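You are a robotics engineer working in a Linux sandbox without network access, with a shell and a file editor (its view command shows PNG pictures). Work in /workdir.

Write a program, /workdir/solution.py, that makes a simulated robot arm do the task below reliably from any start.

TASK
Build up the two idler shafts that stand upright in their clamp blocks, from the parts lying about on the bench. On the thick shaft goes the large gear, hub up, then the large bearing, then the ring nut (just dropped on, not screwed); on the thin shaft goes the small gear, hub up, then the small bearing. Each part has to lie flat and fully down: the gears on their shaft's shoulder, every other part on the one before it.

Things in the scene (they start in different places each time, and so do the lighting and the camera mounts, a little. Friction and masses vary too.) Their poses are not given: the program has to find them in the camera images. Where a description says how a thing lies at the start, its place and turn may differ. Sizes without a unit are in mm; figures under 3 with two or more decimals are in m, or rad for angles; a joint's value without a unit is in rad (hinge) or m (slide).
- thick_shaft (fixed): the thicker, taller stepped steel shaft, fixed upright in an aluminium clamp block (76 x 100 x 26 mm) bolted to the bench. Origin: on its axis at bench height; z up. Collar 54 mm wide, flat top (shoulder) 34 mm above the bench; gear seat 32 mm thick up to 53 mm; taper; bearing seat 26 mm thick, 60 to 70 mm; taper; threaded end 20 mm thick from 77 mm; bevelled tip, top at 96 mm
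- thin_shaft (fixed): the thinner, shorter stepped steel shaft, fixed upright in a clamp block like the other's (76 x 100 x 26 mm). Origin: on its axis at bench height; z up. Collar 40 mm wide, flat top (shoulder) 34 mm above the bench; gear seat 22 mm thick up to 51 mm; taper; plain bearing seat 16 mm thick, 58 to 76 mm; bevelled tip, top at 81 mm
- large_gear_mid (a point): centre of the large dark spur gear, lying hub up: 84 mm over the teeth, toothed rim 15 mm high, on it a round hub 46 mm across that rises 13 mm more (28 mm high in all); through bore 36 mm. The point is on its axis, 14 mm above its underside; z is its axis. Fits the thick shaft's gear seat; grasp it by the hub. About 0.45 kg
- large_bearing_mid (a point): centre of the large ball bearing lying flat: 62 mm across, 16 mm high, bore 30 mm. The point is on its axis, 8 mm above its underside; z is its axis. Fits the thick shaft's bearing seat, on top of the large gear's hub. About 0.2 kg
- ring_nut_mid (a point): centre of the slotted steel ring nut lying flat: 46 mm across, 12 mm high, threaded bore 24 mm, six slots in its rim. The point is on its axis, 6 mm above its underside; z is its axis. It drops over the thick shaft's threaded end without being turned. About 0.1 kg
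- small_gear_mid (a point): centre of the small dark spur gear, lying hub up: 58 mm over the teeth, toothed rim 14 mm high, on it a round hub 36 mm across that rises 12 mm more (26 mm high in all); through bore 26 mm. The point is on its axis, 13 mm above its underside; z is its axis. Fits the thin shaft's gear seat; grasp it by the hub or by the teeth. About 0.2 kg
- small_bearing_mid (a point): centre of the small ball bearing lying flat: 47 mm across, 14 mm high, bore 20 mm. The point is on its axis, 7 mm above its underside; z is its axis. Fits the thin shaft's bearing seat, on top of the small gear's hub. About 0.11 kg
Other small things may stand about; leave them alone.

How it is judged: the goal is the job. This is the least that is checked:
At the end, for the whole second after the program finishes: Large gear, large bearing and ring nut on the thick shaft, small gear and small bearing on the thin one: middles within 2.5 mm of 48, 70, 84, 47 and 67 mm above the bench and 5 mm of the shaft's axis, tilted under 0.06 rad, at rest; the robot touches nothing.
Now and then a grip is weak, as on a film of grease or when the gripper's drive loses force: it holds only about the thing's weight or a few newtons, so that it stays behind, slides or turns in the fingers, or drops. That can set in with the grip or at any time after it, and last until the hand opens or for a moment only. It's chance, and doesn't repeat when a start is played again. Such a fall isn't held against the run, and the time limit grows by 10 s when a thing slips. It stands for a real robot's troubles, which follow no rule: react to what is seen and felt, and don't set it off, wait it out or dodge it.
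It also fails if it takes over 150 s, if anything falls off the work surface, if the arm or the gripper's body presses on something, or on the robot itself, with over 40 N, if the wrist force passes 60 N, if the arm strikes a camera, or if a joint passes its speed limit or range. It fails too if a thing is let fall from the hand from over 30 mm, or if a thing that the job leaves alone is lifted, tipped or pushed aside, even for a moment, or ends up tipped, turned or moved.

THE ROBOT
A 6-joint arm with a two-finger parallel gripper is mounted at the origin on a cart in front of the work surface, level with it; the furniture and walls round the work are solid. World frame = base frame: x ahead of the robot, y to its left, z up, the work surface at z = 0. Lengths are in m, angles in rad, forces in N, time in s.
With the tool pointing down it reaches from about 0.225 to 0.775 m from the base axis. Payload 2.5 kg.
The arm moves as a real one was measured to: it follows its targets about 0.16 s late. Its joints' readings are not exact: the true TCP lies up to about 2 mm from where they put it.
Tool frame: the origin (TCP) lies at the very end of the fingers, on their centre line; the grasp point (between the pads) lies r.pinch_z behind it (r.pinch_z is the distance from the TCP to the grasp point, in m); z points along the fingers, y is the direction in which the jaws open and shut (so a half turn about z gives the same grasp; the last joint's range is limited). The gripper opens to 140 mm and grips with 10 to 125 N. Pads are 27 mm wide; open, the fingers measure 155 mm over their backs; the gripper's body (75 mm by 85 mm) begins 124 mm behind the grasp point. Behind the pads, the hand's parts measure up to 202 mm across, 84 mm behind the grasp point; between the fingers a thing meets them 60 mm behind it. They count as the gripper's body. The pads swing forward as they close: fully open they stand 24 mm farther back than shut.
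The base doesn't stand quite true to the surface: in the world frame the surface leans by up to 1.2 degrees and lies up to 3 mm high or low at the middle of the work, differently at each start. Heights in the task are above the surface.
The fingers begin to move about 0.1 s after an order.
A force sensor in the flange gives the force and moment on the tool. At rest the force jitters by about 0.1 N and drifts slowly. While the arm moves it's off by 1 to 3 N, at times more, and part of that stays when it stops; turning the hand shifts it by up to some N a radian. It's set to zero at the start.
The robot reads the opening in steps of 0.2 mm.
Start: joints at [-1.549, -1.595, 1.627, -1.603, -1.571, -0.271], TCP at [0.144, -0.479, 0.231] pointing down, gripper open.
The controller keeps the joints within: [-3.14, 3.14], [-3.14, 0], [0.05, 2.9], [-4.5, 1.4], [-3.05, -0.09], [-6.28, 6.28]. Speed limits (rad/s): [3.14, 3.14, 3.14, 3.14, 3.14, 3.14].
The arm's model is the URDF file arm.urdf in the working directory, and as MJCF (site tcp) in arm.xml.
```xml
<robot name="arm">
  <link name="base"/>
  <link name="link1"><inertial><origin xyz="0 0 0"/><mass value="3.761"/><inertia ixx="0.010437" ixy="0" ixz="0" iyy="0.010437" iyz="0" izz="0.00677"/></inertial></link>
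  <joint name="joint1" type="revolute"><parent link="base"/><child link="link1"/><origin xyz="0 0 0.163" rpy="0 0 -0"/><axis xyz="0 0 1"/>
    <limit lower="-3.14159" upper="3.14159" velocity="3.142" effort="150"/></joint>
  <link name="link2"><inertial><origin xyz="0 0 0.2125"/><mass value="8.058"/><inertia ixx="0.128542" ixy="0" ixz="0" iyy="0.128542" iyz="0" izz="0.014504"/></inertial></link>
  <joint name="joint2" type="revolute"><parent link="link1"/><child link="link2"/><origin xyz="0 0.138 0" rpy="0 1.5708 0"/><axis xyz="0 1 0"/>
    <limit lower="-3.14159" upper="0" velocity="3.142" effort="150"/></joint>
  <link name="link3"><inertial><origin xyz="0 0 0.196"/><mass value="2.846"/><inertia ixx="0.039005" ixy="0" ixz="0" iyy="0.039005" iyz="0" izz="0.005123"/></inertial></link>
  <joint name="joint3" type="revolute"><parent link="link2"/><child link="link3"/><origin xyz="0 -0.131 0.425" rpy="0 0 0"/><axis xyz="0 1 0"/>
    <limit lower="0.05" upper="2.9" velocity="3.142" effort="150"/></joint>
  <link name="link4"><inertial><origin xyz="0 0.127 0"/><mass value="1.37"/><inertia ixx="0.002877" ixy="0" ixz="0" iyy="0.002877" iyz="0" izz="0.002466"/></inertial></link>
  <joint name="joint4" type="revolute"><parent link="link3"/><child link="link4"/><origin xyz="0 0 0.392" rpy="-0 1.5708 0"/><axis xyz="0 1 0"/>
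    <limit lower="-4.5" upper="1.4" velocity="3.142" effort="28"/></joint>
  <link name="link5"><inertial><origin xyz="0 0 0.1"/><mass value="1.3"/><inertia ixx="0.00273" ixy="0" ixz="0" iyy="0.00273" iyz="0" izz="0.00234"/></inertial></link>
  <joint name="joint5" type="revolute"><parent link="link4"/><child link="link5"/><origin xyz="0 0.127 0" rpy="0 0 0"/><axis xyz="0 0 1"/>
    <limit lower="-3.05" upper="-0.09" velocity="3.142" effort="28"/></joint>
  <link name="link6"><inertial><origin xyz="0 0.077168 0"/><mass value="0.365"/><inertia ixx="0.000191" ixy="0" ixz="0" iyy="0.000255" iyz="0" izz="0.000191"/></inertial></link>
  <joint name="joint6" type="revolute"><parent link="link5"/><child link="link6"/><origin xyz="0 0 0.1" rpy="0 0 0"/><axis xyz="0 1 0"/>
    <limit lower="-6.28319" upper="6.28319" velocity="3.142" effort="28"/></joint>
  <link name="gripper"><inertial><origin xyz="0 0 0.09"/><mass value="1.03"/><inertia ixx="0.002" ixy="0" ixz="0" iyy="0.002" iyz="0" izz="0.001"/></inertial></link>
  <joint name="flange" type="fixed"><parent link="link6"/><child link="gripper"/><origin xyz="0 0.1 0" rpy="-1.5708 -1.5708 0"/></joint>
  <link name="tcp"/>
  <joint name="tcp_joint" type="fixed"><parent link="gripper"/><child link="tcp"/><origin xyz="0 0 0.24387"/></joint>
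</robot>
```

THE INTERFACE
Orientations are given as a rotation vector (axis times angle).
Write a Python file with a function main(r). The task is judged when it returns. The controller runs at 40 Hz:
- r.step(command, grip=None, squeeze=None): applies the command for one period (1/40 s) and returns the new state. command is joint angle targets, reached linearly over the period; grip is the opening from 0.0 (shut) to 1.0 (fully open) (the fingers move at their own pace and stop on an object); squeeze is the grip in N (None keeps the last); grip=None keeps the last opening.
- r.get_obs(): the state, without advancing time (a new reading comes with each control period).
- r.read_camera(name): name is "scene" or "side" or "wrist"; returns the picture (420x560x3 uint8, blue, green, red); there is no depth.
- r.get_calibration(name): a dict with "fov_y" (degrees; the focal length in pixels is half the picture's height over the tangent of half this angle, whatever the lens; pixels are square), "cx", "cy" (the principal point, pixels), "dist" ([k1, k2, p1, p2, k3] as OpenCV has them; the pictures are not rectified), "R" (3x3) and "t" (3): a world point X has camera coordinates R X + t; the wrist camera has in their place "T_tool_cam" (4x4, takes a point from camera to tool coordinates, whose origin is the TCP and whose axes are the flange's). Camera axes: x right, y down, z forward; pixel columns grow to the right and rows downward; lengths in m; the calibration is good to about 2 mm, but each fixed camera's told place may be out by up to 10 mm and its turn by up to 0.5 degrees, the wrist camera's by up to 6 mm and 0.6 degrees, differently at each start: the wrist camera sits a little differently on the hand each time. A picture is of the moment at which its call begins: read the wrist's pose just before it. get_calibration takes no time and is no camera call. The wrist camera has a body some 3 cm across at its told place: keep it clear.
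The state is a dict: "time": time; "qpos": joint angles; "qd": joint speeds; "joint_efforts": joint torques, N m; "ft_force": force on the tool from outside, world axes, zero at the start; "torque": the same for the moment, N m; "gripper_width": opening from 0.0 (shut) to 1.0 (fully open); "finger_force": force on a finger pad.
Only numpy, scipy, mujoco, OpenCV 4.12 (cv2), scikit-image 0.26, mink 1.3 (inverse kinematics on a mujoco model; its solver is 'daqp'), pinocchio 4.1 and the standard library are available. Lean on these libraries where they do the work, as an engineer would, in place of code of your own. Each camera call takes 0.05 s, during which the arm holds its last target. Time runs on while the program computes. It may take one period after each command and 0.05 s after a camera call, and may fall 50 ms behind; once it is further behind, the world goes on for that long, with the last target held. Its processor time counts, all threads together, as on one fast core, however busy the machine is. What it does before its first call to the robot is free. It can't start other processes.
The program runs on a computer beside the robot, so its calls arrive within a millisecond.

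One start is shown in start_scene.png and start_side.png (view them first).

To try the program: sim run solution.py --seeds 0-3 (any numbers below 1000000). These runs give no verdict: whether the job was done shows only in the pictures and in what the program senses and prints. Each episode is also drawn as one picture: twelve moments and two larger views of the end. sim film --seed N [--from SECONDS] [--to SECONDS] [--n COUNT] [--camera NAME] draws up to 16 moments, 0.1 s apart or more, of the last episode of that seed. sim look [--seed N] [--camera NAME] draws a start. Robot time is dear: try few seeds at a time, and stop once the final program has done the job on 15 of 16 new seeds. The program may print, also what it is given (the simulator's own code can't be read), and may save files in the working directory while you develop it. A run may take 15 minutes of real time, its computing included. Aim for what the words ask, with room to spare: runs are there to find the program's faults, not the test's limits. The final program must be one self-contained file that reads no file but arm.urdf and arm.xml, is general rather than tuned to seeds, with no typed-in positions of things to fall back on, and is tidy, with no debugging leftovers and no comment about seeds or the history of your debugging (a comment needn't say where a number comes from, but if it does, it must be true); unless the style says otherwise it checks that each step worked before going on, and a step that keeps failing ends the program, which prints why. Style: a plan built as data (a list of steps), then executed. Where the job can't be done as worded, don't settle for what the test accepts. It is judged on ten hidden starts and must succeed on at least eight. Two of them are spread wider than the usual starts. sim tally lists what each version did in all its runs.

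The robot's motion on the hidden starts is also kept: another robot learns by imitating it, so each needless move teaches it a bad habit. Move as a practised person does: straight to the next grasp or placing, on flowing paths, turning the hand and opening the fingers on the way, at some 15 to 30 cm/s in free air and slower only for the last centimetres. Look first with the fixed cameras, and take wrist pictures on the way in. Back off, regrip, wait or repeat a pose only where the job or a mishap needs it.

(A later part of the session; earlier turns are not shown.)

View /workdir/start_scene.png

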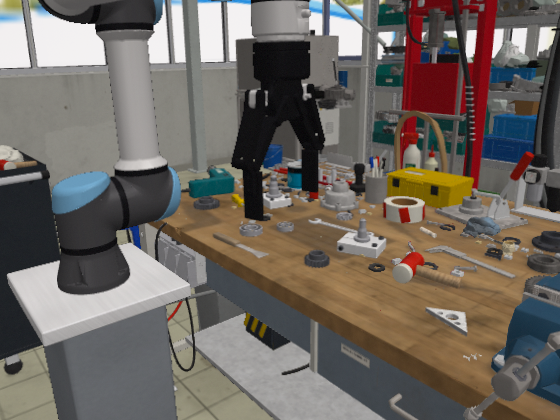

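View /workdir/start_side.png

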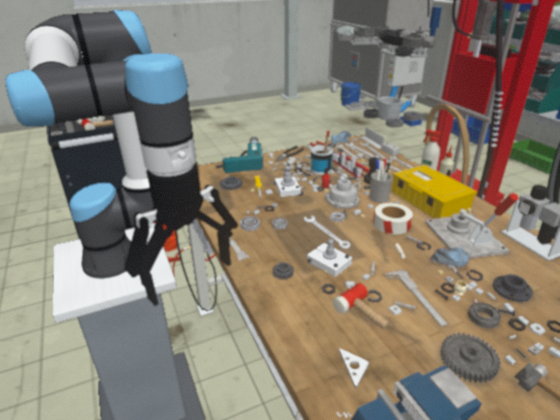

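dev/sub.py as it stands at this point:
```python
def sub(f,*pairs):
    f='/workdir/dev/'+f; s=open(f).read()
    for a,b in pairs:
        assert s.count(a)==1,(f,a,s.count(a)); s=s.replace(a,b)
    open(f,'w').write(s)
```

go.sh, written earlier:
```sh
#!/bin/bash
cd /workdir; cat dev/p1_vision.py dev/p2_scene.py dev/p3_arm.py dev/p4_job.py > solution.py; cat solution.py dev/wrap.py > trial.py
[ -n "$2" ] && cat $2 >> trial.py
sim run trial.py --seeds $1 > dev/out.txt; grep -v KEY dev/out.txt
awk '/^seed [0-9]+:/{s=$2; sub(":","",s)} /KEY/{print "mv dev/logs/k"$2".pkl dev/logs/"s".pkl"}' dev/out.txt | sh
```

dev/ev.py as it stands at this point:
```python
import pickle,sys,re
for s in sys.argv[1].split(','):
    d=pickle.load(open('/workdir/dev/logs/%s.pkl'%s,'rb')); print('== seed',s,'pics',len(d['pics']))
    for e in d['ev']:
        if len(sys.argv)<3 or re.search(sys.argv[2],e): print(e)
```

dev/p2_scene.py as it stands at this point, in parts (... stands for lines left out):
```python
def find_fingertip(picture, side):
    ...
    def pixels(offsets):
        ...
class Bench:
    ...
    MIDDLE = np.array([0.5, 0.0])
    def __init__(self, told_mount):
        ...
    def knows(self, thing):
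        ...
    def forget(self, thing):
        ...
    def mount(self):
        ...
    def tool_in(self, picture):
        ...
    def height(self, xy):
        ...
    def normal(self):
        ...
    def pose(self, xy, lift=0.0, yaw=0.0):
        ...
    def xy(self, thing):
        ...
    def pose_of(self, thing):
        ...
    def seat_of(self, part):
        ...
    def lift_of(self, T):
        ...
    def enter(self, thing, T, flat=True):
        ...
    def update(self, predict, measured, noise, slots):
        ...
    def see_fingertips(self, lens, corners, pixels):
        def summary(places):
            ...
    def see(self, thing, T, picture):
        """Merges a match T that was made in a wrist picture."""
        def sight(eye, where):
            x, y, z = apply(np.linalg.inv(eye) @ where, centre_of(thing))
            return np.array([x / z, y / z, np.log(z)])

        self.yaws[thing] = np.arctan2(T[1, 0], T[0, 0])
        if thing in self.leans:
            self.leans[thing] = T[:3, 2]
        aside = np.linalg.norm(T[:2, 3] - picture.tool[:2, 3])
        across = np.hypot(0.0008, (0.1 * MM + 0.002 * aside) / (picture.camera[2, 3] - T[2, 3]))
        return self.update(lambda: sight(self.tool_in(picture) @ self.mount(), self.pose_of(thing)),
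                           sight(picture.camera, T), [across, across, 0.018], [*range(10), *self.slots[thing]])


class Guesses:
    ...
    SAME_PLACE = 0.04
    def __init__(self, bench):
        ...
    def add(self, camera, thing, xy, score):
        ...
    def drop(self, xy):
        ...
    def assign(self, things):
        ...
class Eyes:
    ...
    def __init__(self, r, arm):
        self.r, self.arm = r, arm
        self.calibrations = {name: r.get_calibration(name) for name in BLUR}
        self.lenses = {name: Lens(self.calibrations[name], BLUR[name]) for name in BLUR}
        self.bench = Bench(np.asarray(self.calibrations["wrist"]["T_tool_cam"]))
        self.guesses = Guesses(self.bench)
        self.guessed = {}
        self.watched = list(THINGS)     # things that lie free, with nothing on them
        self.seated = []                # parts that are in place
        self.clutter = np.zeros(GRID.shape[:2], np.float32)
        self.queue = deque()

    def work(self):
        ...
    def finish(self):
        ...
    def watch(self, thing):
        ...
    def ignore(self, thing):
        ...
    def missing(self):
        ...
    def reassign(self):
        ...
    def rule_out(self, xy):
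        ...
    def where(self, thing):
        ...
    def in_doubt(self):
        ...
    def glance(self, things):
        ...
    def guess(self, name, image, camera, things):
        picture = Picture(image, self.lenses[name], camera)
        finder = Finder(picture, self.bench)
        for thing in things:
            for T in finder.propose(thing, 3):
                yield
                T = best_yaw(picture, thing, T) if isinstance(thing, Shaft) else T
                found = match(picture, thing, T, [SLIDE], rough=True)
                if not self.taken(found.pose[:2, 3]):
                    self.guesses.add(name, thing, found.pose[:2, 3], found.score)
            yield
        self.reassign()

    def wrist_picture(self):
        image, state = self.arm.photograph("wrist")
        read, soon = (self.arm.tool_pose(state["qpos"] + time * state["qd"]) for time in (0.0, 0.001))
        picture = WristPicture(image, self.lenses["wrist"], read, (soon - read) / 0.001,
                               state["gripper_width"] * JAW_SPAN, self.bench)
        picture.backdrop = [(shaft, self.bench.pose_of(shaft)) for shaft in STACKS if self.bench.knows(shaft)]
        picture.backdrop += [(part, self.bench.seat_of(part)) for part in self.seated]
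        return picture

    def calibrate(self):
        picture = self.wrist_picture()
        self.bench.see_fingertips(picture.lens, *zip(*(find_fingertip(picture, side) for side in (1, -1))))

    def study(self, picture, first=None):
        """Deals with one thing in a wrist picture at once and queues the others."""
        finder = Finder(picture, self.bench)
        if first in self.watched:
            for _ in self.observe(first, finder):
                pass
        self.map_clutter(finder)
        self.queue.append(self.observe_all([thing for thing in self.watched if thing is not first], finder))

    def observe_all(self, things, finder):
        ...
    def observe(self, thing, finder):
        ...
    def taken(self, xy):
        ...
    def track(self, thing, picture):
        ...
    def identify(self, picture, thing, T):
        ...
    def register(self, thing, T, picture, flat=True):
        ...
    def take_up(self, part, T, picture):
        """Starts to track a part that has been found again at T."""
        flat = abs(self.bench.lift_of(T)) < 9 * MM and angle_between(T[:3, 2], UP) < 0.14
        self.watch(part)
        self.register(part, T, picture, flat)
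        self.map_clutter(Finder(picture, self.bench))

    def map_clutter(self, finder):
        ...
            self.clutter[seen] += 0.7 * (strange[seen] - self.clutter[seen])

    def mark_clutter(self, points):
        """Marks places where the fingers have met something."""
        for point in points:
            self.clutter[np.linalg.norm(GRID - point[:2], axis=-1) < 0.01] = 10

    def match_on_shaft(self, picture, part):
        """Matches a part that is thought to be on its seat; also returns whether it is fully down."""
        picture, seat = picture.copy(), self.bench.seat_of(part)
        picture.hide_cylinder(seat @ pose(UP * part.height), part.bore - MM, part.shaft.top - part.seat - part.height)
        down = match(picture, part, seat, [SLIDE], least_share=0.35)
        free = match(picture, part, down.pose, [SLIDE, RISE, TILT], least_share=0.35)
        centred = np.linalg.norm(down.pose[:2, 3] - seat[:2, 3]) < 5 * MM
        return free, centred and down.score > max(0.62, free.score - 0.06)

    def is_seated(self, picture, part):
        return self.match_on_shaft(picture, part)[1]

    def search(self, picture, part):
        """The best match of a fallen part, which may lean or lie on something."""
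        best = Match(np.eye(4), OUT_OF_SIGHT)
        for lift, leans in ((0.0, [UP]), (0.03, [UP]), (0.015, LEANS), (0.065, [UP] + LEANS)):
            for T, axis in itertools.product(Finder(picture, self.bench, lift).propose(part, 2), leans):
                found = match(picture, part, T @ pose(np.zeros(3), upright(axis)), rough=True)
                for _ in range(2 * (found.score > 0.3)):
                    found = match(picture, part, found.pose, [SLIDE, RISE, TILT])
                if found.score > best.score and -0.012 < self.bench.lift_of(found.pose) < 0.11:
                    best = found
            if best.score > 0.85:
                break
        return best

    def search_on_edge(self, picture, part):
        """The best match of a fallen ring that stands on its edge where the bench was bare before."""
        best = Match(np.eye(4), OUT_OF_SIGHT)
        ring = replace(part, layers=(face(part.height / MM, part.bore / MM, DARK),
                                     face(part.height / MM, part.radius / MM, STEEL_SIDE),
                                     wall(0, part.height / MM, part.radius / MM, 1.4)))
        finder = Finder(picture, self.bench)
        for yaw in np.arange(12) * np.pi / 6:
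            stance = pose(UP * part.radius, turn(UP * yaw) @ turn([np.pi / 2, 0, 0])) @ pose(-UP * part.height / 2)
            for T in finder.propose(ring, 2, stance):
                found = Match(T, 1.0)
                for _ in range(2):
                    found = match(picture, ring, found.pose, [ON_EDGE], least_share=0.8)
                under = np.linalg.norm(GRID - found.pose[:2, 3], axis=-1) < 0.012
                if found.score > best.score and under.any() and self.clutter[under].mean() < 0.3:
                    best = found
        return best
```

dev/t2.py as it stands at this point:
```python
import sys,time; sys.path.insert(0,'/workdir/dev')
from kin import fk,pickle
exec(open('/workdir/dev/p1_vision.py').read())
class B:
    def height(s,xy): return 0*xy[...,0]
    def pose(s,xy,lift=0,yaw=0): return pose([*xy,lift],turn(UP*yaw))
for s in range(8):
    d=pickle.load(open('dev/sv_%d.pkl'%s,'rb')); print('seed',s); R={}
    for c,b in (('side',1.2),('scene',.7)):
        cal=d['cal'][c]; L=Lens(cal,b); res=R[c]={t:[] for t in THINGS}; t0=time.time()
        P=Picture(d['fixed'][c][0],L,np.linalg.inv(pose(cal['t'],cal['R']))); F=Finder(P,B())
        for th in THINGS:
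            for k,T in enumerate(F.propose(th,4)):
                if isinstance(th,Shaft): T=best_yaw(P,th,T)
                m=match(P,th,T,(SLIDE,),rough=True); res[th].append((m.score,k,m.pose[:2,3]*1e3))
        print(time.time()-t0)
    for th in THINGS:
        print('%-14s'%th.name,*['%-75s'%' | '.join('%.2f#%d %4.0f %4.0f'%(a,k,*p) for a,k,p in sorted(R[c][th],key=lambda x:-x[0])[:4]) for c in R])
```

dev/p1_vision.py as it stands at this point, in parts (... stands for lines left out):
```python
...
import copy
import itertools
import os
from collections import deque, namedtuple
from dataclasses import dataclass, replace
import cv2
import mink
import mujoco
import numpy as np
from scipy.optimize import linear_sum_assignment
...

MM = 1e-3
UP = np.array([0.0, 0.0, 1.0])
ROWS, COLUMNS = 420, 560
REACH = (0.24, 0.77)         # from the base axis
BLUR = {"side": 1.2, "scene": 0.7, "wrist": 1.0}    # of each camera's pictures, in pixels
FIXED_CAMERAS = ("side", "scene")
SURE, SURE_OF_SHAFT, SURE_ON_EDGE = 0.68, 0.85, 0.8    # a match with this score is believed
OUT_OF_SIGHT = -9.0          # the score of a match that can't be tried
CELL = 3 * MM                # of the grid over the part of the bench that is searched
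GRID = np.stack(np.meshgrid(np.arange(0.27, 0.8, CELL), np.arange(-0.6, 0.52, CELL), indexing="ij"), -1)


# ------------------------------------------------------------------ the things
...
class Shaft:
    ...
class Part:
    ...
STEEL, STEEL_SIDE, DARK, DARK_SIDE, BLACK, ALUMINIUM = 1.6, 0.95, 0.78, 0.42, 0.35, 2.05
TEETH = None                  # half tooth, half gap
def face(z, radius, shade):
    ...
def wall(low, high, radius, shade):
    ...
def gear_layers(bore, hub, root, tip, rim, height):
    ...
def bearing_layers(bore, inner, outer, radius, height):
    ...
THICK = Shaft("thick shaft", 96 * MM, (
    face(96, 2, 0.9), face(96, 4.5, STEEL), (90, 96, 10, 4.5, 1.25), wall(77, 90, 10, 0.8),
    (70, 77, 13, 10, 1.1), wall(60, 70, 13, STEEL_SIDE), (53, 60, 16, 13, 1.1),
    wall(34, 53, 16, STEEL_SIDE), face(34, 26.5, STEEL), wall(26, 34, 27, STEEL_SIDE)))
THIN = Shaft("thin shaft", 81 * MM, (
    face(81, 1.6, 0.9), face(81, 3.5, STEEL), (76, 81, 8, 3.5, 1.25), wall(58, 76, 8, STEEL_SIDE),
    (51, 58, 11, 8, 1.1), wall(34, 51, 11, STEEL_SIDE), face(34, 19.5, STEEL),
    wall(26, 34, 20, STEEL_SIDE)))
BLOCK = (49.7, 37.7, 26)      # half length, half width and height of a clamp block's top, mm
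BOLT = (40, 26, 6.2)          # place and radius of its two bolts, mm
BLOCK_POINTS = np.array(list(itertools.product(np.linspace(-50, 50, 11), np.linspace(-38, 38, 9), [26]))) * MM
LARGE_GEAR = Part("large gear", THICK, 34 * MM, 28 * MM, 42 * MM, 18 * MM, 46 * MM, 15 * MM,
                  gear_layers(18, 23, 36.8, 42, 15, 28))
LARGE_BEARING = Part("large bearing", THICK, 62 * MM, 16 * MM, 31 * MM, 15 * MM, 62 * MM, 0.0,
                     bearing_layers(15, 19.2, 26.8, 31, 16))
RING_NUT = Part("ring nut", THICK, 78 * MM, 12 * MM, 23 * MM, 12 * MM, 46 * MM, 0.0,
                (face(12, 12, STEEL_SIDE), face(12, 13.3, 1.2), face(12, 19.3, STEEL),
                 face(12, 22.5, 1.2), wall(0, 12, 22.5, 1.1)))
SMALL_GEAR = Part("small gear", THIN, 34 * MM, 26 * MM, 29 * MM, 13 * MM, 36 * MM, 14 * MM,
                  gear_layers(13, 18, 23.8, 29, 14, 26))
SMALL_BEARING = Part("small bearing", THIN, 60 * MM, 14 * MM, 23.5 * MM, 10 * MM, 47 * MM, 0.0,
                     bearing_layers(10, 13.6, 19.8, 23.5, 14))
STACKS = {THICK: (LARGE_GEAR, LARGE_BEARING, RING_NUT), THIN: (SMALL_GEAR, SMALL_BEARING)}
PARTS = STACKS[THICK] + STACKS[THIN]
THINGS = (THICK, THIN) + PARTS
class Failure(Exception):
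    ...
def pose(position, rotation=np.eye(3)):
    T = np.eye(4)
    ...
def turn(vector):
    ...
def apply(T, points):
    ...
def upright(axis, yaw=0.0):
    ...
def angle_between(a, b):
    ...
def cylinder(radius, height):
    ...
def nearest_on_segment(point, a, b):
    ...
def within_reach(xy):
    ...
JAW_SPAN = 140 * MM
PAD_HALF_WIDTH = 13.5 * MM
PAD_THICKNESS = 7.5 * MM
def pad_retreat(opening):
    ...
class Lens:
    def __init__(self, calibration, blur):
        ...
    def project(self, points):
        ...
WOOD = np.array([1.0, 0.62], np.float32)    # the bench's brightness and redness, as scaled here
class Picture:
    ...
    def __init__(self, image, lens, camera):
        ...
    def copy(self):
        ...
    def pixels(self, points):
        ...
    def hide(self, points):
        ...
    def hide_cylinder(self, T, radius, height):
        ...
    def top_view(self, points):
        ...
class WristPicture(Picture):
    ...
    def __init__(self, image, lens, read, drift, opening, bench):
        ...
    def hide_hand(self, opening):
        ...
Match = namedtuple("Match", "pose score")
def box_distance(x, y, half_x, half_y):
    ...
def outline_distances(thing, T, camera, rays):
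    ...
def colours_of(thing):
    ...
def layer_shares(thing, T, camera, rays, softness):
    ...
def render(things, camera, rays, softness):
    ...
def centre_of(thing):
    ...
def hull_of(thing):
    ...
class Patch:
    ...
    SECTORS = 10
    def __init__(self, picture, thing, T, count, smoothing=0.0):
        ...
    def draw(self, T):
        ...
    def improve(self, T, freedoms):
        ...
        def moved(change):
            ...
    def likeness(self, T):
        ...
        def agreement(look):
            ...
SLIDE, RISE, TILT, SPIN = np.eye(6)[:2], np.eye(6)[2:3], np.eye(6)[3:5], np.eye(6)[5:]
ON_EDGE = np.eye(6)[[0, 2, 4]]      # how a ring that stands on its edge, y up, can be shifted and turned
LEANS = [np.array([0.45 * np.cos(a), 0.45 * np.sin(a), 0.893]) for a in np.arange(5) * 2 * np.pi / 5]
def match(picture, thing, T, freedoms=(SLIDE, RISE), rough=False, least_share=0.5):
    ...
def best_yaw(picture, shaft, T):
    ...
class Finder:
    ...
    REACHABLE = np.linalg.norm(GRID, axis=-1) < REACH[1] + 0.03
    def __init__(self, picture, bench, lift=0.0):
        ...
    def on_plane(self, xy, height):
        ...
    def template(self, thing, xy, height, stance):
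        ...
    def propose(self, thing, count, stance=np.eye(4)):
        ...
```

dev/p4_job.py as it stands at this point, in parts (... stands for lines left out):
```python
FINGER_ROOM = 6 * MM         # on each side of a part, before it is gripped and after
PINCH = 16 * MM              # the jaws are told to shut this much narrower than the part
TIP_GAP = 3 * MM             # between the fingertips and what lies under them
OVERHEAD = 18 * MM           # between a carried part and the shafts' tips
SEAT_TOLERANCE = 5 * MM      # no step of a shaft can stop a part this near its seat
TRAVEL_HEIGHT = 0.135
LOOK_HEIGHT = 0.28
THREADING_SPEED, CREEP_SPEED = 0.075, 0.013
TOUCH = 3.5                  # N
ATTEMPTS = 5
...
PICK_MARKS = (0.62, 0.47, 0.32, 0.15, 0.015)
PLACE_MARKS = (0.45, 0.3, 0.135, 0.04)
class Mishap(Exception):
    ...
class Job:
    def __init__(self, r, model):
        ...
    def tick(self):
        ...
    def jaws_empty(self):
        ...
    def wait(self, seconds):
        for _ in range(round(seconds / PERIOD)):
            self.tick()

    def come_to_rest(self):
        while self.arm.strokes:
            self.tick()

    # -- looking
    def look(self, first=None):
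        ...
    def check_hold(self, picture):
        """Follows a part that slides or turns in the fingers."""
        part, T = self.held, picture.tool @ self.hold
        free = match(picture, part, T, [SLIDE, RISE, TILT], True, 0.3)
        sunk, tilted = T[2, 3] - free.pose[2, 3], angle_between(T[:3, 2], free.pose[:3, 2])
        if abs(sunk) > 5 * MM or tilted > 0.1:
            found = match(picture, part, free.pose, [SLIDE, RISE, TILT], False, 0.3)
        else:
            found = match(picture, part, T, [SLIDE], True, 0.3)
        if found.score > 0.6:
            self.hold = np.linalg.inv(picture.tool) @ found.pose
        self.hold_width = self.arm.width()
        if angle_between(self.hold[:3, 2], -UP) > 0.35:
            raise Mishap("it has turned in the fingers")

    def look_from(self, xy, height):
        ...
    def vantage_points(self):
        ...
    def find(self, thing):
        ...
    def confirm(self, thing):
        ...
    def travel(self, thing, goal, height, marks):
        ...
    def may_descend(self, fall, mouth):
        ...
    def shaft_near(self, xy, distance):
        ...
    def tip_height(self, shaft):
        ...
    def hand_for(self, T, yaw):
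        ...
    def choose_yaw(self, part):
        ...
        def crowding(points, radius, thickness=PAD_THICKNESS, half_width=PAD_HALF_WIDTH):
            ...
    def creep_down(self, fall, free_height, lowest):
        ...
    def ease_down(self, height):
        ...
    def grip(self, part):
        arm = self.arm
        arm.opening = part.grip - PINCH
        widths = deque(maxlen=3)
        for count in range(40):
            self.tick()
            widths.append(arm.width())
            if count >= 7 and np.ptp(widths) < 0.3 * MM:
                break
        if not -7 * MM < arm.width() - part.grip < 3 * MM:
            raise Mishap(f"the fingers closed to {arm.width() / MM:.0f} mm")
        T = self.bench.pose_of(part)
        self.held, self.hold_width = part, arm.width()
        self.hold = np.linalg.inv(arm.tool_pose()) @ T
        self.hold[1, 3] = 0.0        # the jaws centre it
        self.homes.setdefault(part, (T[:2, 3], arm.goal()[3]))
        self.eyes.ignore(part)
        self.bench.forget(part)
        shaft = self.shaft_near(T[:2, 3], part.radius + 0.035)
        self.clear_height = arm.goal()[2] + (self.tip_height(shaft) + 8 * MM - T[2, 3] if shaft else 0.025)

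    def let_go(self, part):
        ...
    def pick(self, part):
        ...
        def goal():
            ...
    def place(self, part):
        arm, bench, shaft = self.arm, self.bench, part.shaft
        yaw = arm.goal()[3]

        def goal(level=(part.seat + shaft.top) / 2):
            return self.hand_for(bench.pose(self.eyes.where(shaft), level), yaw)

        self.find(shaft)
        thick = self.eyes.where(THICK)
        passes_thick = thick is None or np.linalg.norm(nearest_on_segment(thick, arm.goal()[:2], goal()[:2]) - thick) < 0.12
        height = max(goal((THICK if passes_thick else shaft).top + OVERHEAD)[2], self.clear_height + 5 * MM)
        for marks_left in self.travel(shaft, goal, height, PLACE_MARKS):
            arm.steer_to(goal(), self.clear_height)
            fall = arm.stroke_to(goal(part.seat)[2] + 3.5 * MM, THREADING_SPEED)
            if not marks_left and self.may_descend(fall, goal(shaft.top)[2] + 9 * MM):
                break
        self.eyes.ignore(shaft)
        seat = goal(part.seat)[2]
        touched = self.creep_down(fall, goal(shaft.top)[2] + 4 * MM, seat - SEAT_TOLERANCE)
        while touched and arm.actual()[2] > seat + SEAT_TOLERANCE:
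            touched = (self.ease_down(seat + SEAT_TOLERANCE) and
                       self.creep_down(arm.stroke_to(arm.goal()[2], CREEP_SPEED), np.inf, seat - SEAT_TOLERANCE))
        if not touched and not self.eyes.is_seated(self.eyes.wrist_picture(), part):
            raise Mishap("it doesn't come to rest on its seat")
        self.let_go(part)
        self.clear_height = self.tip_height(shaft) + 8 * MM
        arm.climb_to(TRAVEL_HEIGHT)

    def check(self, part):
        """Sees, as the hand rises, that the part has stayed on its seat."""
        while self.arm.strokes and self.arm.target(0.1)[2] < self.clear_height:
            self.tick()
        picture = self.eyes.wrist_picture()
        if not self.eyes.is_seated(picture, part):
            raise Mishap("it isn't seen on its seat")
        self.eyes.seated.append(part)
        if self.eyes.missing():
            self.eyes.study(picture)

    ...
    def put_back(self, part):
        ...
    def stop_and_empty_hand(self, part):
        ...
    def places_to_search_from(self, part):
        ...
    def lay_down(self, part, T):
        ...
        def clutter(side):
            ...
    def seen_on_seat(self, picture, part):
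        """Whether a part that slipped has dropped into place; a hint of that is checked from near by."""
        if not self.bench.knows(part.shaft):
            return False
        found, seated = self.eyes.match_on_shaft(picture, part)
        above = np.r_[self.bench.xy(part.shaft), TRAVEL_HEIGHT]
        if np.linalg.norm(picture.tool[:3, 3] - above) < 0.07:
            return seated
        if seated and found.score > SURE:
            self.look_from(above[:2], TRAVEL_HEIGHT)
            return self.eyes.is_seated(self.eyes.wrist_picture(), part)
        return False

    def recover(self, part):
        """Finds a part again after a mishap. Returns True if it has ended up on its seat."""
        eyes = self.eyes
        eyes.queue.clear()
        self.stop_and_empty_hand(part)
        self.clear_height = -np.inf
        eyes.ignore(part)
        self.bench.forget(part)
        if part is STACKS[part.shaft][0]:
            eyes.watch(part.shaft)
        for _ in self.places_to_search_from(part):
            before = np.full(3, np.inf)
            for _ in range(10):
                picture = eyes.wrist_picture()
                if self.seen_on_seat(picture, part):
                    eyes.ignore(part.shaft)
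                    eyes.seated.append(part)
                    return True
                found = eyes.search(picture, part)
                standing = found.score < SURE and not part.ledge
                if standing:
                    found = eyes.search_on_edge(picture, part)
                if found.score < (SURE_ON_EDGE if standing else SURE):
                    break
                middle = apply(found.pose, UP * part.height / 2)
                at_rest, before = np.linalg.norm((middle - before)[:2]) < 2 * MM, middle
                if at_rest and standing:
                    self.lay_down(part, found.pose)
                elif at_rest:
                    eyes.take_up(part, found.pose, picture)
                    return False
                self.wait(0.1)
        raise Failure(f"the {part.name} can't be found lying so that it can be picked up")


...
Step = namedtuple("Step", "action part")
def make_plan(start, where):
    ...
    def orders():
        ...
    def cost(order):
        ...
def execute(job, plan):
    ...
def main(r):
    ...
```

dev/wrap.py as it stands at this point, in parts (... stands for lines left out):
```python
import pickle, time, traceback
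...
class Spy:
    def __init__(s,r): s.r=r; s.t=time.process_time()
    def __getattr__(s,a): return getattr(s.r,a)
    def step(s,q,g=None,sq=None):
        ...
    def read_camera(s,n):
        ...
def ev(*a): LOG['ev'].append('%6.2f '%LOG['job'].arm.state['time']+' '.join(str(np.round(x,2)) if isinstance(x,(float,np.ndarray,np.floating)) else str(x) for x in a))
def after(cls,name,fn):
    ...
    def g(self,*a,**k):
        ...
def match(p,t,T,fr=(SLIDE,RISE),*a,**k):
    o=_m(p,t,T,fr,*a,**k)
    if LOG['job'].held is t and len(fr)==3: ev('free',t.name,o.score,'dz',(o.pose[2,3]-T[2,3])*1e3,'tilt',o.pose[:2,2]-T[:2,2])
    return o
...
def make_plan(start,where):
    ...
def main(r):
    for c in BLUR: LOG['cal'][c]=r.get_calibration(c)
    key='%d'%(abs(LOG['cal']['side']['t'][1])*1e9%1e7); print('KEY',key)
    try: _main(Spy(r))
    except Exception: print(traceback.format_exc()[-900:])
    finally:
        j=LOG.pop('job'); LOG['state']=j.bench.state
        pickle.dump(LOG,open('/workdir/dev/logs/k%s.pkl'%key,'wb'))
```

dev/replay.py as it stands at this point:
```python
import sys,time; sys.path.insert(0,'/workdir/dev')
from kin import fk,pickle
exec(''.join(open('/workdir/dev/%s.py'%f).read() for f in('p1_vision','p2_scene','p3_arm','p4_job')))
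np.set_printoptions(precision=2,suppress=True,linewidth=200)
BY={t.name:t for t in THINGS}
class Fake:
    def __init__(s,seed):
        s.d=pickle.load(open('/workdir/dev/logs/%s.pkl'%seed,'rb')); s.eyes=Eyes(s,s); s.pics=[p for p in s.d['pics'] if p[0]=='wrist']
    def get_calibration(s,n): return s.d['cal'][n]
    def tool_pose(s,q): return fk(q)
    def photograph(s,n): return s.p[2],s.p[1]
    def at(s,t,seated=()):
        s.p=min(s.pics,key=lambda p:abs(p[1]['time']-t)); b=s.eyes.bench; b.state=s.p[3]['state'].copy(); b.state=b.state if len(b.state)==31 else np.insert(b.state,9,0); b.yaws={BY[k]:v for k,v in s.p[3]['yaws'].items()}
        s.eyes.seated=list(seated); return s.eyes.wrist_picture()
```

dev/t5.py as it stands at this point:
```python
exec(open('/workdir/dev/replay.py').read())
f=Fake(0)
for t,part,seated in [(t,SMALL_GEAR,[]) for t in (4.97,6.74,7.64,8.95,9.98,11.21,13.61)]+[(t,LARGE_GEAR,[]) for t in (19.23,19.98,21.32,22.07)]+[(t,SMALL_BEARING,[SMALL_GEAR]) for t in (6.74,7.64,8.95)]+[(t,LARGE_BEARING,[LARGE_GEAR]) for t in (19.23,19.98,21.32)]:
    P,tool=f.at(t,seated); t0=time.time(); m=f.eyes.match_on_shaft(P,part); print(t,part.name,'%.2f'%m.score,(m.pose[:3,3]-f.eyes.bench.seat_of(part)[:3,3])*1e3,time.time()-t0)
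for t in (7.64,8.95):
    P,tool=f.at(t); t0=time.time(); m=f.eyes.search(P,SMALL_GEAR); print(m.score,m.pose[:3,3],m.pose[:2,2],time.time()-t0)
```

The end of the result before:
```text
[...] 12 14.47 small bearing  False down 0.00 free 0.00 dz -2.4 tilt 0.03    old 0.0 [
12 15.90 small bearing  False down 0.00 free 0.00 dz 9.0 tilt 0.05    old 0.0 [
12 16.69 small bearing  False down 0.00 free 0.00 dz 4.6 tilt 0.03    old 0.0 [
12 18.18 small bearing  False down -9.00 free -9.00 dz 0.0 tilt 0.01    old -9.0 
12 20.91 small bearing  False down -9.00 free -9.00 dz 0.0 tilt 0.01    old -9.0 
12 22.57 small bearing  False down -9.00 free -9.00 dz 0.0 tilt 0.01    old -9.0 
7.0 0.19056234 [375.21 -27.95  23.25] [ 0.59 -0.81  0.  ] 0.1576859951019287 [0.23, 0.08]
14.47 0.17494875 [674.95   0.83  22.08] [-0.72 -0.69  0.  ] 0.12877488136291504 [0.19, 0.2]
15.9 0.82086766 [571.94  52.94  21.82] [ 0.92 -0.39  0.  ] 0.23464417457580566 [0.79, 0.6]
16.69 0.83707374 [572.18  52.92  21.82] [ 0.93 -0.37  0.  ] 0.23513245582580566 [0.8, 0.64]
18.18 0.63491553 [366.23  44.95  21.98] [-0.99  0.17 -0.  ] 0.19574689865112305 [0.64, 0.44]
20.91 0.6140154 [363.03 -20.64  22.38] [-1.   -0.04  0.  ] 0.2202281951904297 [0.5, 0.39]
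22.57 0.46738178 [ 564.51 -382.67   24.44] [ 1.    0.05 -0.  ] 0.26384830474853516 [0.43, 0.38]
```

```bash
cd /workdir; export OMP_NUM_THREADS=1; python3 - <<'E'
import sys,re; sys.path.insert(0,'/workdir/dev')
from sub import sub
s=open('/workdir/dev/p2_scene.py').read()
i=s.index('    def match_on_shaft('); j=s.index('    def search(')
s=s[:i]+'''    def find_on_seat(self, picture, part, least_score):
        """The pose of a part if it is seen to lie fully down on its seat, otherwise None."""
        picture, seat = picture.copy(), self.bench.seat_of(part)
        picture.hide_cylinder(seat @ pose(UP * part.height), part.bore - MM, part.shaft.top - part.seat - part.height)
        down = match(picture, part, seat, [SLIDE], least_share=0.35)
        if down.score < least_score or np.linalg.norm(down.pose[:2, 3] - seat[:2, 3]) > 5 * MM:
            return None
        free = match(picture, part, down.pose, [SLIDE, RISE, TILT], least_share=0.35)
        raised = free.pose[2, 3] - seat[2, 3] > 9 * MM or angle_between(free.pose[:3, 2], seat[:3, 2]) > 0.12
        return None if raised and free.score > down.score + 0.015 else down.pose

'''+s[j:]
open('/workdir/dev/p2_scene.py','w').write(s)
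sub('p2_scene.py',
("self.seated = []                # parts that are in place","self.seated = {}                # the parts that are in place, and their poses"),
("[(part, self.bench.seat_of(part)) for part in self.seated]","self.seated.items()"),
("""        ring = replace(part, layers=(face(part.height / MM, part.bore / MM, DARK),
                                     face(part.height / MM, part.radius / MM, STEEL_SIDE),
                                     wall(0, part.height / MM, part.radius / MM, 1.4)))
""","""        *faces, rim = part.layers       # now the light falls on the rim, and the faces are in shade
        ring = replace(part, layers=(*((*layer[:4], 0.55 * layer[4]) for layer in faces), (*rim[:4], 1.4)))
"""))
sub('p1_vision.py',("SURE, SURE_OF_SHAFT, SURE_ON_EDGE = 0.68, 0.85, 0.8    # a match with this score is believed","SURE = 0.68                  # a match with this score is believed\nSURE_OF_SHAFT, SURE_ON_EDGE, SURE_ON_SEAT = 0.85, 0.75, 0.72\nLIKELY = 0.6                 # enough where touch or grip says the same"))
sub('p4_job.py',
("if found.score > 0.6:","if found.score > LIKELY:"),
("not self.eyes.is_seated(self.eyes.wrist_picture(), part):","self.eyes.find_on_seat(self.eyes.wrist_picture(), part, SURE) is None:"),
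("""        if not self.eyes.is_seated(picture, part):
            raise Mishap("it isn't seen on its seat")
        self.eyes.seated.append(part)""","""        T = self.eyes.find_on_seat(picture, part, LIKELY)
        if T is None:
            raise Mishap("it isn't seen on its seat")
        self.eyes.seated[part] = T"""),
("""                    eyes.ignore(part.shaft)
                    eyes.seated.append(part)
""",""))
s=open('/workdir/dev/p4_job.py').read()
i=s.index('        found, seated = self.eyes.match_on_shaft'); j=s.index('    def recover(')
s=s[:i]+'''        T = self.eyes.find_on_seat(picture, part, SURE_ON_SEAT)
        above = np.r_[self.bench.xy(part.shaft), TRAVEL_HEIGHT]
        if T is not None and np.linalg.norm(picture.tool[:3, 3] - above) > 0.07:
            self.look_from(above[:2], TRAVEL_HEIGHT)
            T = self.eyes.find_on_seat(self.eyes.wrist_picture(), part, SURE_ON_SEAT)
        if T is not None:
            self.eyes.ignore(part.shaft)
            self.eyes.seated[part] = T
        return T is not None

'''+s[j:]
open('/workdir/dev/p4_job.py','w').write(s)
s=open('/workdir/dev/wrap.py').read()
s=re.sub(r"after\(Eyes,'match_on_shaft'.*","after(Eyes,'find_on_seat',lambda s,o,p,th,*a:ev('onshaft',th.name,o is not None and (o[:3,3]-s.bench.seat_of(th)[:3,3])*1e3,[round(float(m.score),2) for m in MM_[-2:]]))\nMM_=[]",s).replace("    if LOG['job'].held is t","    MM_.append(o)\n    if LOG['job'].held is t")
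s=s.replace("j=LOG.pop('job');","ev('state',LOG['job'].bench.state[:10]*1e3); j=LOG.pop('job');")
open('/workdir/dev/wrap.py','w').write(s)
sub('replay.py',("s.eyes.seated=list(seated)","s.eyes.seated={p:b.seat_of(p) for p in seated}"))
E
cat > dev/t11.py <<'E'
exec(open('/workdir/dev/replay.py').read())
f=Fake(12)
for t in (7.0,14.47,15.9,16.69,18.18,20.91,22.57):
    P=f.at(t); t0=time.time(); m=f.eyes.search_on_edge(P,SMALL_BEARING); print(t,m.score,apply(m.pose,UP*.007)*1e3,m.pose[:3,2],time.time()-t0, [round(float(f.eyes.search_on_edge(P,p).score),2) for p in (RING_NUT,LARGE_BEARING)])
E
python3 dev/t11.py; cp dev/logs/12.pkl dev/logs/12edge.pkl
sed "s/^INJ\['left'\].*/INJ['left']={p:{SMALL_BEARING:.06,LARGE_BEARING:.06,RING_NUT:.062}.get(p,0) for p in PARTS}/" dev/inj_drop.py > dev/inj_edge.py
dev/go.sh 11-12 dev/inj_edge.py; python3 dev/ev.py 11,12 'INJECT|search|GRIP|SEAT|LOOK|PUT|EASE|onshaft|CONF|REJ|state'
```

```text
7.0 0.1161958 [374.57 -28.19  23.25] [ 0.57 -0.82  0.  ] 0.15677261352539062 [0.17, 0.03]
14.47 0.2527404 [670.15   7.8   22.04] [-0.34 -0.94  0.01] 0.21210622787475586 [0.24, 0.26]
15.9 0.7701199 [572.21  52.92  21.82] [ 0.93 -0.37  0.  ] 0.2700467109680176 [0.75, 0.58]
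16.69 0.8166232 [572.24  52.82  21.82] [ 0.91 -0.41  0.  ] 0.2464599609375 [0.78, 0.63]
18.18 0.5504968 [370.66  44.65  21.98] [ 1.   -0.01 -0.  ] 0.23071885108947754 [0.35, 0.4]
20.91 0.516503 [364.4  -20.    22.37] [ 1.    0.03 -0.  ] 0.22690725326538086 [0.44, 0.43]
22.57 0.31816792 [ 564.83 -382.51   24.44] [ 1.    0.04 -0.  ] 0.22930169105529785 [0.26, 0.53]
seed 11: ran (44.23 s, 2.2 s of it while the program computed)
  peaks (forces smoothed over 0.04 s; joint_speed as a share of its limit): {'wrist_N': 22.91, 'joint_speed': 0.57}
  printed:
    16.2 s, place small bearing: it slipped out of the fingers
    27.1 s, place large bearing: it slipped out of the fingers
    36.0 s, place ring nut: it slipped out of the fingers
    Both shafts are built up.
seed 12: ran (36.67 s, 1.22 s of it while the program computed)
  peaks (forces smoothed over 0.04 s; joint_speed as a share of its limit): {'wrist_N': 16.92, 'joint_speed': 0.51}
  printed:
    16.2 s, place small bearing: it slipped out of the fingers
    29.6 s, place large bearing: it slipped out of the fingers
    34.7 s, place ring nut: it slipped out of the fingers
    Both shafts are built up.
seed 11 drawn, picture: /workdir/pics/film_31_11.png
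seed 12 drawn, picture: /workdir/pics/film_31_12.png
2 run
== seed 11 pics 50
  3.17 GRIP small gear [-0.14  0.   16.47] w 33.26 ff 23.99 yaw 0.0 F [-1.28  1.06  3.74]
  5.62 SEAT small gear True dz 4.01 F [-3.91  1.81 17.45]
  6.17 onshaft small gear [-0.55 -0.39 -0.  ] [0.84, 0.83]
  8.07 GRIP large gear [-0.28  0.   16.93] w 43.09 ff 23.82 yaw 0.0 F [ 0.19 -0.01  5.32]
 11.40 SEAT large gear True dz 0.67 F [-2.02 -0.06  5.61]
 11.95 onshaft large gear [-0.31 -0.   -0.  ] [0.77, 0.77]
 13.93 GRIP small bearing [-0.27  0.    1.6 ] w 45.17 ff 23.36 yaw 0.0 F [-0.54  0.24  4.96]
 15.95 INJECT small bearing 0.06
 16.85 onshaft small bearing False [-9.0, 0.0]
 16.85 search small bearing 0.84 [ 5.9250e+02 -1.4273e+02  5.0000e-02] [0.   0.01]
 17.37 onshaft small bearing False [0.0, 0.0]
 17.37 search small bearing 0.83 [ 5.9248e+02 -1.4280e+02  5.0000e-02] [0.01 0.01]
 18.00 REJECT ring nut
 19.50 GRIP small bearing [-0.2   0.    1.69] w 45.55 ff 24.03 yaw -0.52 F [-0.4  -0.11  3.85]
 21.60 SEAT small bearing True dz -0.37 F [-1.36  0.27  7.69]
 22.00 onshaft small bearing [ 0.18 -0.1   0.  ] [0.84, 0.86]
 25.50 GRIP large bearing [-0.05  0.    0.1 ] w 59.54 ff 23.88 yaw -0.94 F [-0.62 -1.24  6.63]
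 26.85 INJECT large bearing 0.06
 27.80 onshaft large bearing False [-9.0, 0.0]
 27.80 search large bearing 0.97 [481.65 191.56  -6.79] [0.01 0.  ]
 27.95 onshaft large bearing False [-0.11, 0.0]
 27.95 search large bearing 0.97 [481.6  191.64  -6.93] [0.01 0.  ]
 29.82 GRIP large bearing [-0.3   0.    0.08] w 60.48 ff 23.81 yaw 0.0 F [-0.85  0.39  6.07]
 32.05 SEAT large bearing True dz -0.2 F [-1.37  0.05  8.16]
 32.52 onshaft large bearing [ 0.08 -0.02  0.  ] [0.94, 0.95]
 34.58 GRIP ring nut [-0.4   0.    1.78] w 43.66 ff 23.85 yaw -0.31 F [-0.17  1.14  4.27]
 35.75 INJECT ring nut 0.06
 36.67 onshaft ring nut False [0.82, 0.0]
 36.67 search ring nut 0.8 [481.2   -7.18  -3.6 ] [0.   0.14]
 37.31 onshaft ring nut False [0.26, 0.0]
 37.31 search ring nut 0.79 [479.5   -8.28  -7.8 ] [0.02 0.13]
 39.92 GRIP ring nut [-0.06  0.    1.7 ] w 44.79 ff 24.26 yaw 1.05 F [-2.08  1.05  4.66]
 42.10 SEAT ring nut True dz -0.33 F [-0.35 -0.11  4.14]
 42.48 onshaft ring nut [ 0.49  0.66 -0.  ] [0.81, 0.83]
 42.92 state [  3.58  -1.01  -0.06  11.19   2.9  -10.07  -5.74   6.24  -8.     9.93]
== seed 12 pics 40
  3.32 GRIP large gear [-0.21  0.   16.97] w 43.28 ff 23.56 yaw 0.0 F [-1.63  1.35  7.84]
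  5.87 SEAT large gear True dz 1.69 F [-2.4   1.4  12.67]
  6.42 onshaft large gear [-0.36  0.19 -0.  ] [0.77, 0.75]
  9.34 GRIP small gear [-0.15  0.   16.4 ] w 34.02 ff 23.46 yaw 0.0 F [-0.74  0.47  5.53]
 12.57 SEAT small gear True dz 0.85 F [-1.86 -0.28  7.55]
 13.04 onshaft small gear [-0.05 -0.02  0.  ] [0.83, 0.83]
 14.94 GRIP small bearing [-0.19  0.    1.74] w 45.93 ff 23.86 yaw 0.0 F [-1.24  0.15  4.55]
 15.99 INJECT small bearing 0.06
 17.02 onshaft small bearing False [-9.0, 0.0]
 17.02 search small bearing 0.18 [767.69  82.96  64.26] [-0.    0.01]
 17.02 searchedge small bearing 0.25 [679.71   7.6   22.16] [-0.67 -0.75  0.  ]
 18.73 LOOKFROM [0.67 0.26] 0.28
 18.73 onshaft small bearing False [0.0, 0.0]
 18.73 search small bearing 0.85 [632.72 171.04   7.14] [-0.02  0.01]
 18.88 onshaft small bearing False [-0.02, 0.0]
 18.88 search small bearing 0.85 [632.69 170.73   6.62] [-0.03  0.02]
 21.49 GRIP small bearing [-0.25  0.    1.76] w 43.66 ff 24.51 yaw 0.63 F [-0.14  0.11  2.13]
 23.24 SEAT small bearing True dz 5.13 F [-4.25 -0.09 17.86]
 24.47 EASE False
 24.47 onshaft small bearing [-0.9  -0.68 -0.  ] [0.82, 0.85]
 24.92 onshaft small bearing [-0.86 -0.73 -0.  ] [0.82, 0.85]
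 27.02 GRIP large bearing [-0.33  0.    0.1 ] w 61.99 ff 23.45 yaw 0.0 F [-1.66  0.01  7.63]
 29.37 INJECT large bearing 0.06
 30.24 onshaft large bearing [-0.44  1.82 -0.02] [0.87, 0.9]
 32.79 GRIP ring nut [-0.21  0.    1.64] w 43.85 ff 23.45 yaw -0.84 F [-1.5  -0.47  5.51]
 34.47 INJECT ring nut 0.06
 35.32 onshaft ring nut [ 1.22 -1.02  0.02] [0.87, 0.87]
 35.32 state [ -2.14  -1.03   6.25  -3.35   0.13 -11.    -2.21   8.75  -8.95   0.29]
```

```bash
cd /workdir; export OMP_NUM_THREADS=1; python3 - <<'E'
import sys,re; sys.path.insert(0,'/workdir/dev')
from sub import sub
sub('p1_vision.py',("SURE_OF_SHAFT, SURE_ON_EDGE, SURE_ON_SEAT = 0.85, 0.75, 0.72","SURE_OF_SHAFT, SURE_ON_SEAT = 0.85, 0.72"))
sub('p2_scene.py',
("""        return self.update(lambda: sight(self.tool_in(picture) @ self.mount(), self.pose_of(thing)),
                           sight(picture.camera, T), [across, across, 0.018], [*range(10), *self.slots[thing]])""",
"""        merged = self.update(lambda: sight(self.tool_in(picture) @ self.mount(), self.pose_of(thing)),
                             sight(picture.camera, T), [across, across, 0.018], [*range(10), *self.slots[thing]])
        lift = self.slots[thing][2:]
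        if thing in self.leans and self.state[lift] < 7 * MM and angle_between(self.leans[thing], UP) < 0.14:
            del self.leans[thing]        # it lies flat on the bench after all
            self.update(lambda: self.state[lift], 0.0, [0.3 * MM], lift)
        return merged"""),
("""        flat = abs(self.bench.lift_of(T)) < 9 * MM and angle_between(T[:3, 2], UP) < 0.14
        self.watch(part)
        self.register(part, T, picture, flat)""","""        self.watch(part)
        self.register(part, T, picture, flat=False)"""),
("""(1, -1))))
""","""(1, -1))))
"""),
("""        finder = Finder(picture, self.bench)
        for yaw in np.arange(12) * np.pi / 6:
""","""        finders = []
        for left in (0, 160, 320):      # its look changes much across the picture, so in three strips
            strip = picture.copy()
            strip.usable[:, :left] = strip.usable[:, left + 240:] = 0
            finders.append(Finder(strip, self.bench))
        for finder, yaw in itertools.product(finders, np.arange(12) * np.pi / 6):
"""),("finder.propose(ring, 2, stance)","finder.propose(ring, 1, stance)"))
sub('p4_job.py',("(SURE_ON_EDGE if standing else SURE)","SURE"),
("""        if self.eyes.missing():
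            self.eyes.study(picture)""","""        self.eyes.study(picture)"""),
("""        widths = deque(maxlen=3)
        for count in range(40):""","""        self.tick()
        self.look(part)              # the nearest view, in the moment before the fingers start to move
        widths = deque(maxlen=3)
        for count in range(40):"""),("count >= 7","count >= 4"),
("""        if not -7 * MM <""","""        if not self.bench.knows(part):
            raise Mishap("it isn't where it was seen")
        if not -7 * MM <"""))
E
sed -i "s/f=Fake(12)/f=Fake('12edge')/" dev/t11.py; python3 dev/t11.py
cat > dev/inj_stand.py <<'E'

# fault injection: stands a ring on its edge, then lets the program recover
_ex=execute
def execute(job,plan):
    a,b=job.arm,job.bench
    for part in (SMALL_BEARING,RING_NUT):
        a.opening=part.grip+.012; job.find(part); job.look_from(job.eyes.where(part),.14); job.look(part); job.eyes.finish()
        p=b.pose_of(part)[:3,3]; s=np.sqrt(.5); h=np.r_[p+[.0095,0,.011],0,-s,0]
        a.steer_to(h); job.come_to_rest(); a.climb_to(h[2],.1); job.come_to_rest(); job.wait(.3)
        a.opening=part.grip-PINCH; job.wait(.4); hold=np.linalg.inv(a.tool_pose())@b.pose_of(part); a.climb_to(.08); job.come_to_rest()
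        h2=np.r_[0,0,0,0,s,0]; c=apply(hand_pose(h2)@hold,UP*part.height/2); h2[:3]=p+UP*(part.radius)-c
        a.steer_to(h2); job.come_to_rest(); job.creep_down(a.stroke_to(h2[2]+.005,.08),h2[2]+.02,h2[2]-.004); a.opening=part.grip+.012; job.wait(.5)
        a.climb_to(.14); job.come_to_rest(); a.steer_to(np.r_[h2[:4],0,0]); job.come_to_rest()
        job.recover(part); ev('RECOVERED',part.name,b.pose_of(part)[:3,3]*1e3,part in b.leans)
E
cat > dev/inj_off.py <<'E'

# fault injection: the first try at each shaft is made with a wrong idea of where it is
_hf=Job.hand_for; _pl=Job.place; OFF={LARGE_GEAR:(.004,.003),LARGE_BEARING:(-.002,.003),RING_NUT:(.007,.004),SMALL_GEAR:(.0,-.011),SMALL_BEARING:(.0025,-.0025)}; CUR=[None]
def place(s,p):
    CUR[0]=OFF.pop(p,None); ev('INJECT',p.name,CUR[0])
    try: _pl(s,p)
    finally: CUR[0]=None
def hand_for(s,T,yaw):
    h=_hf(s,T,yaw)
    if CUR[0]: h[:2]+=CUR[0]
    return h
Job.place=place; Job.hand_for=hand_for
E
dev/go.sh 8 dev/inj_stand.py; python3 dev/ev.py 8 'INJECT|search|GRIP|SEAT|LOOK|PUT|EASE|RECOV|CONF|REJ|state'; dev/go.sh 13 dev/inj_off.py; python3 dev/ev.py 13 'INJECT|search|GRIP|SEAT|LOOK|PUT|EASE|onshaft|CONF|REJ|state'
```

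```text
7.0 0.5412986 [ 648.5  -248.09   23.9 ] [-0.99  0.13 -0.  ] 0.5515921115875244 [0.19, 0.45]
14.47 0.4263777 [587.34  71.3   21.7 ] [ 0.58 -0.82  0.  ] 0.3815181255340576 [0.5, 0.25]
15.9 0.7729207 [571.99  52.95  21.82] [ 0.92 -0.38  0.  ] 0.4192795753479004 [0.75, 0.57]
16.69 0.81363004 [572.81  52.54  21.82] [ 0.91 -0.42  0.  ] 0.46355462074279785 [0.78, 0.62]
18.18 0.75579375 [571.3   52.58  21.82] [-0.91  0.41 -0.  ] 0.5347385406494141 [0.73, 0.38]
20.91 0.44059724 [373.    23.66  22.1 ] [ 0.98 -0.19  0.  ] 0.5285954475402832 [0.52, 0.42]
22.57 0.37286496 [ 696.54 -404.48   24.5 ] [-1.   -0.01  0.  ] 0.5498905181884766 [0.35, 0.32]
seed 8: ran (54.89 s, 10.49 s of it while the program computed)
  peaks (forces smoothed over 0.04 s; joint_speed as a share of its limit): {'wrist_N': 13.04, 'joint_speed': 0.8}
  printed:
    Stopped: the ring nut can't be found lying so that it can be picked up.
seed 8 drawn, picture: /workdir/pics/film_32_8.png
1 run
== seed 8 pics 21
  2.04 LOOKFROM [ 0.36 -0.31] 0.14
  9.62 SEAT None True dz 1.51 F [1.05 2.05 8.94]
 12.30 search small bearing 0.14 [287.94 -65.4   41.24] [0.14 0.43]
 12.30 searchedge small bearing 0.75 [379.25 -45.85  22.51] [ 1.    0.06 -0.  ]
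 13.21 search small bearing 0.14 [379.79 -57.54 -12.43] [ 0.45 -0.  ]
 13.21 searchedge small bearing 0.77 [379.18 -46.19  22.51] [ 1.    0.06 -0.  ]
 16.86 SEAT None False dz -5.37 F [ 0.12 -0.41 -0.14]
 18.86 search small bearing 0.29 [544.94 -68.87  49.16] [ 0.45 -0.  ]
 18.86 searchedge small bearing 0.5 [379.02  54.41  22.81] [-1.   -0.01  0.  ]
 21.13 LOOKFROM [ 0.36 -0.3 ] 0.28
 21.13 search small bearing 0.4 [ 667.5  -409.63   34.06] [ 0.46 -0.16]
 21.13 searchedge small bearing 0.85 [ 347.58 -298.44   21.91] [ 1.  0. -0.]
 22.04 search small bearing 0.41 [ 671.38 -410.32   28.8 ] [ 0.45 -0.16]
 22.04 searchedge small bearing 0.85 [ 360.56 -298.28   21.84] [-1.   -0.01  0.  ]
 25.32 SEAT None False dz -5.01 F [ 0.36  0.24 -0.16]
 27.34 search small bearing 0.96 [ 384.96 -298.32    1.06] [ 0.01 -0.01]
 27.49 search small bearing 0.96 [ 384.95 -298.31    0.94] [ 0.01 -0.01]
 27.49 RECOVERED small bearing [ 385.13 -297.87   -1.14] False
 29.12 LOOKFROM [ 0.57 -0.07] 0.14
 36.92 SEAT None True dz 0.08 F [1.14 0.44 7.54]
 39.59 search ring nut 0.32 [554.06 142.89  39.03] [0.01 0.  ]
 39.59 searchedge ring nut 0.32 [ 758.14 -237.39   17.72] [-0.7   0.72  0.01]
 41.62 LOOKFROM [ 0.58 -0.06] 0.28
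 41.62 search ring nut 0.25 [782.84  40.86  14.22] [-0.36 -0.27]
 41.62 searchedge ring nut 0.33 [390.55  -5.53  22.01] [ 1.    0.07 -0.01]
 43.73 LOOKFROM [0.54 0.15] 0.28
 43.73 search ring nut 0.26 [753.79  11.96  -8.99] [-0.36  0.26]
 43.73 searchedge ring nut 0.44 [722.8  -61.68  18.75] [ 0.84 -0.55 -0.01]
 45.32 LOOKFROM [0.62 0.25] 0.28
 45.32 search ring nut 0.54 [786.2   7.6  60. ] [-0.02  0.09]
 45.32 searchedge ring nut 0.26 [689.51 392.54  20.9 ] [-0.9  -0.44  0.01]
 47.42 LOOKFROM [0.4  0.25] 0.28
 47.42 search ring nut 0.34 [535.12 170.57  33.19] [0.06 0.17]
 47.42 searchedge ring nut 0.56 [367.59  95.39  22.63] [ 0.99  0.12 -0.01]
 50.48 LOOKFROM [ 0.4  -0.25] 0.28
 50.48 search ring nut 0.19 [283.53 135.77  19.59] [ 0.15 -0.43]
 50.48 searchedge ring nut 0.56 [371.51  64.74  22.47] [ 1.    0.01 -0.01]
 52.53 LOOKFROM [ 0.62 -0.25] 0.28
 52.53 search ring nut 0.57 [796.83  40.4   13.32] [ 0.08 -0.14]
 52.53 searchedge ring nut 0.3 [ 573.41 -516.19   18.27] [-0.94 -0.33  0.01]
 52.53 state [ 0.94  0.92  3.53  1.6   1.82 -8.53 -1.97 -9.1   4.06  0.49]
seed 13: ran (54.67 s, 0.47 s of it while the program computed)
  peaks (forces smoothed over 0.04 s; joint_speed as a share of its limit): {'wrist_N': 19.38, 'joint_speed': 0.59}
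  printed:
    7.6 s, place small gear: it doesn't come to rest on its seat
    32.5 s, place large bearing: it slipped out of the fingers
    44.1 s, place ring nut: it doesn't come to rest on its seat
    Both shafts are built up.
seed 13 drawn, picture: /workdir/pics/film_33_13.png
1 run
== seed 13 pics 60
  3.97 GRIP small gear [-0.65  0.   15.92] w 34.78 ff 23.24 yaw 0.0 F [-1.12 -0.36  5.76]
  3.97 INJECT small gear (0.0, -0.011)
  6.34 SEAT small gear True dz 46.09 F [-1.62 -2.53 24.44]
  7.62 EASE False
  7.62 onshaft small gear False [-9.0, 0.0]
 11.62 SEAT small gear True dz 1.51 F [-1.97  1.42  8.82]
 11.74 PUTBACK
 12.62 onshaft small gear False [0.0, -9.0]
 12.62 search small gear 0.9 [ 4.2603e+02  1.1640e+01 -2.5000e-01] [ 0.04 -0.  ]
 12.77 onshaft small gear False [-0.05, -9.0]
 12.77 search small gear 0.91 [4.2626e+02 1.1640e+01 3.1000e-01] [ 0.04 -0.01]
 14.12 GRIP small gear [-0.13  0.   16.4 ] w 34.78 ff 23.25 yaw 0.0 F [-1.08  0.29  5.05]
 14.12 INJECT small gear None
 17.32 SEAT small gear True dz 0.78 F [-2.21 -0.08  8.27]
 17.77 onshaft small gear [ 0.28 -0.15 -0.01] [0.83, 0.83]
 19.99 GRIP large gear [-0.2   0.   16.74] w 44.04 ff 23.75 yaw 0.0 F [-0.49  1.44  4.75]
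 19.99 INJECT large gear (0.004, 0.003)
 22.67 SEAT large gear True dz 10.82 F [-5.84 -4.36  0.96]
 23.22 EASE True
 23.64 SEAT large gear True dz 0.51 F [-4.06 -1.69  5.16]
 24.17 onshaft large gear [ 1.58  0.91 -0.02] [0.74, 0.78]
 25.97 GRIP small bearing [-0.13  0.    1.63] w 43.85 ff 24.75 yaw 0.0 F [-0.18 -1.67  1.74]
 25.97 INJECT small bearing (0.0025, -0.0025)
 28.24 SEAT small bearing True dz 16.29 F [-4.66  1.95  7.  ]
 29.29 EASE True
 29.77 SEAT small bearing True dz -0.24 F [-3.07  1.6   8.29]
 30.19 onshaft small bearing [ 1.2  -1.11 -0.02] [0.84, 0.86]
 32.12 GRIP large bearing [-0.18  0.    0.29] w 61.05 ff 24.52 yaw -1.05 F [ 0.13 -0.3   5.44]
 32.12 INJECT large bearing (-0.002, 0.003)
 33.17 onshaft large bearing False [-9.0, -9.0]
 33.17 search large bearing 0.9 [527.19 325.01   1.33] [ 0.02 -0.02]
 33.32 onshaft large bearing False [-0.15, -9.0]
 33.32 search large bearing 0.9 [527.24 325.03   1.4 ] [ 0.02 -0.02]
 34.74 GRIP large bearing [ 0.    0.   -0.18] w 58.4 ff 25.93 yaw -1.05 F [-0.91  0.17  1.8 ]
 34.74 INJECT large bearing None
 38.57 SEAT large bearing True dz 0.38 F [-1.55  0.47 10.05]
 39.07 onshaft large bearing [ 0.21 -0.02 -0.  ] [0.88, 0.91]
 41.02 GRIP ring nut [-0.12  0.    1.78] w 43.66 ff 23.96 yaw 0.0 F [0.31 1.05 3.86]
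 41.02 INJECT ring nut (0.007, 0.004)
 42.84 SEAT ring nut True dz 15.29 F [-3.16 -3.04  6.52]
 44.14 EASE False
 44.14 onshaft ring nut False [0.75, 0.82]
 47.52 SEAT ring nut True dz 1.31 F [-0.17  0.11  3.93]
 47.67 PUTBACK
 48.64 onshaft ring nut False [0.82, 0.0]
 48.64 search ring nut 0.86 [ 511.39 -288.02   -1.63] [ 0.02 -0.  ]
 48.79 onshaft ring nut False [-0.13, 0.0]
 48.79 search ring nut 0.86 [ 511.27 -288.02   -1.91] [ 0.02 -0.  ]
 50.24 GRIP ring nut [-0.08  0.    1.82] w 43.47 ff 23.88 yaw 0.0 F [-1.59  0.36  3.54]
 50.24 INJECT ring nut None
 52.52 SEAT ring nut True dz -0.17 F [-1.08  0.65  6.81]
 52.92 onshaft ring nut [ 0.1  -0.04 -0.  ] [0.84, 0.83]
 53.37 state [  0.64  -3.05   4.96   7.14  -5.79 -10.61  -2.09 -12.09   6.49   0.17]
```

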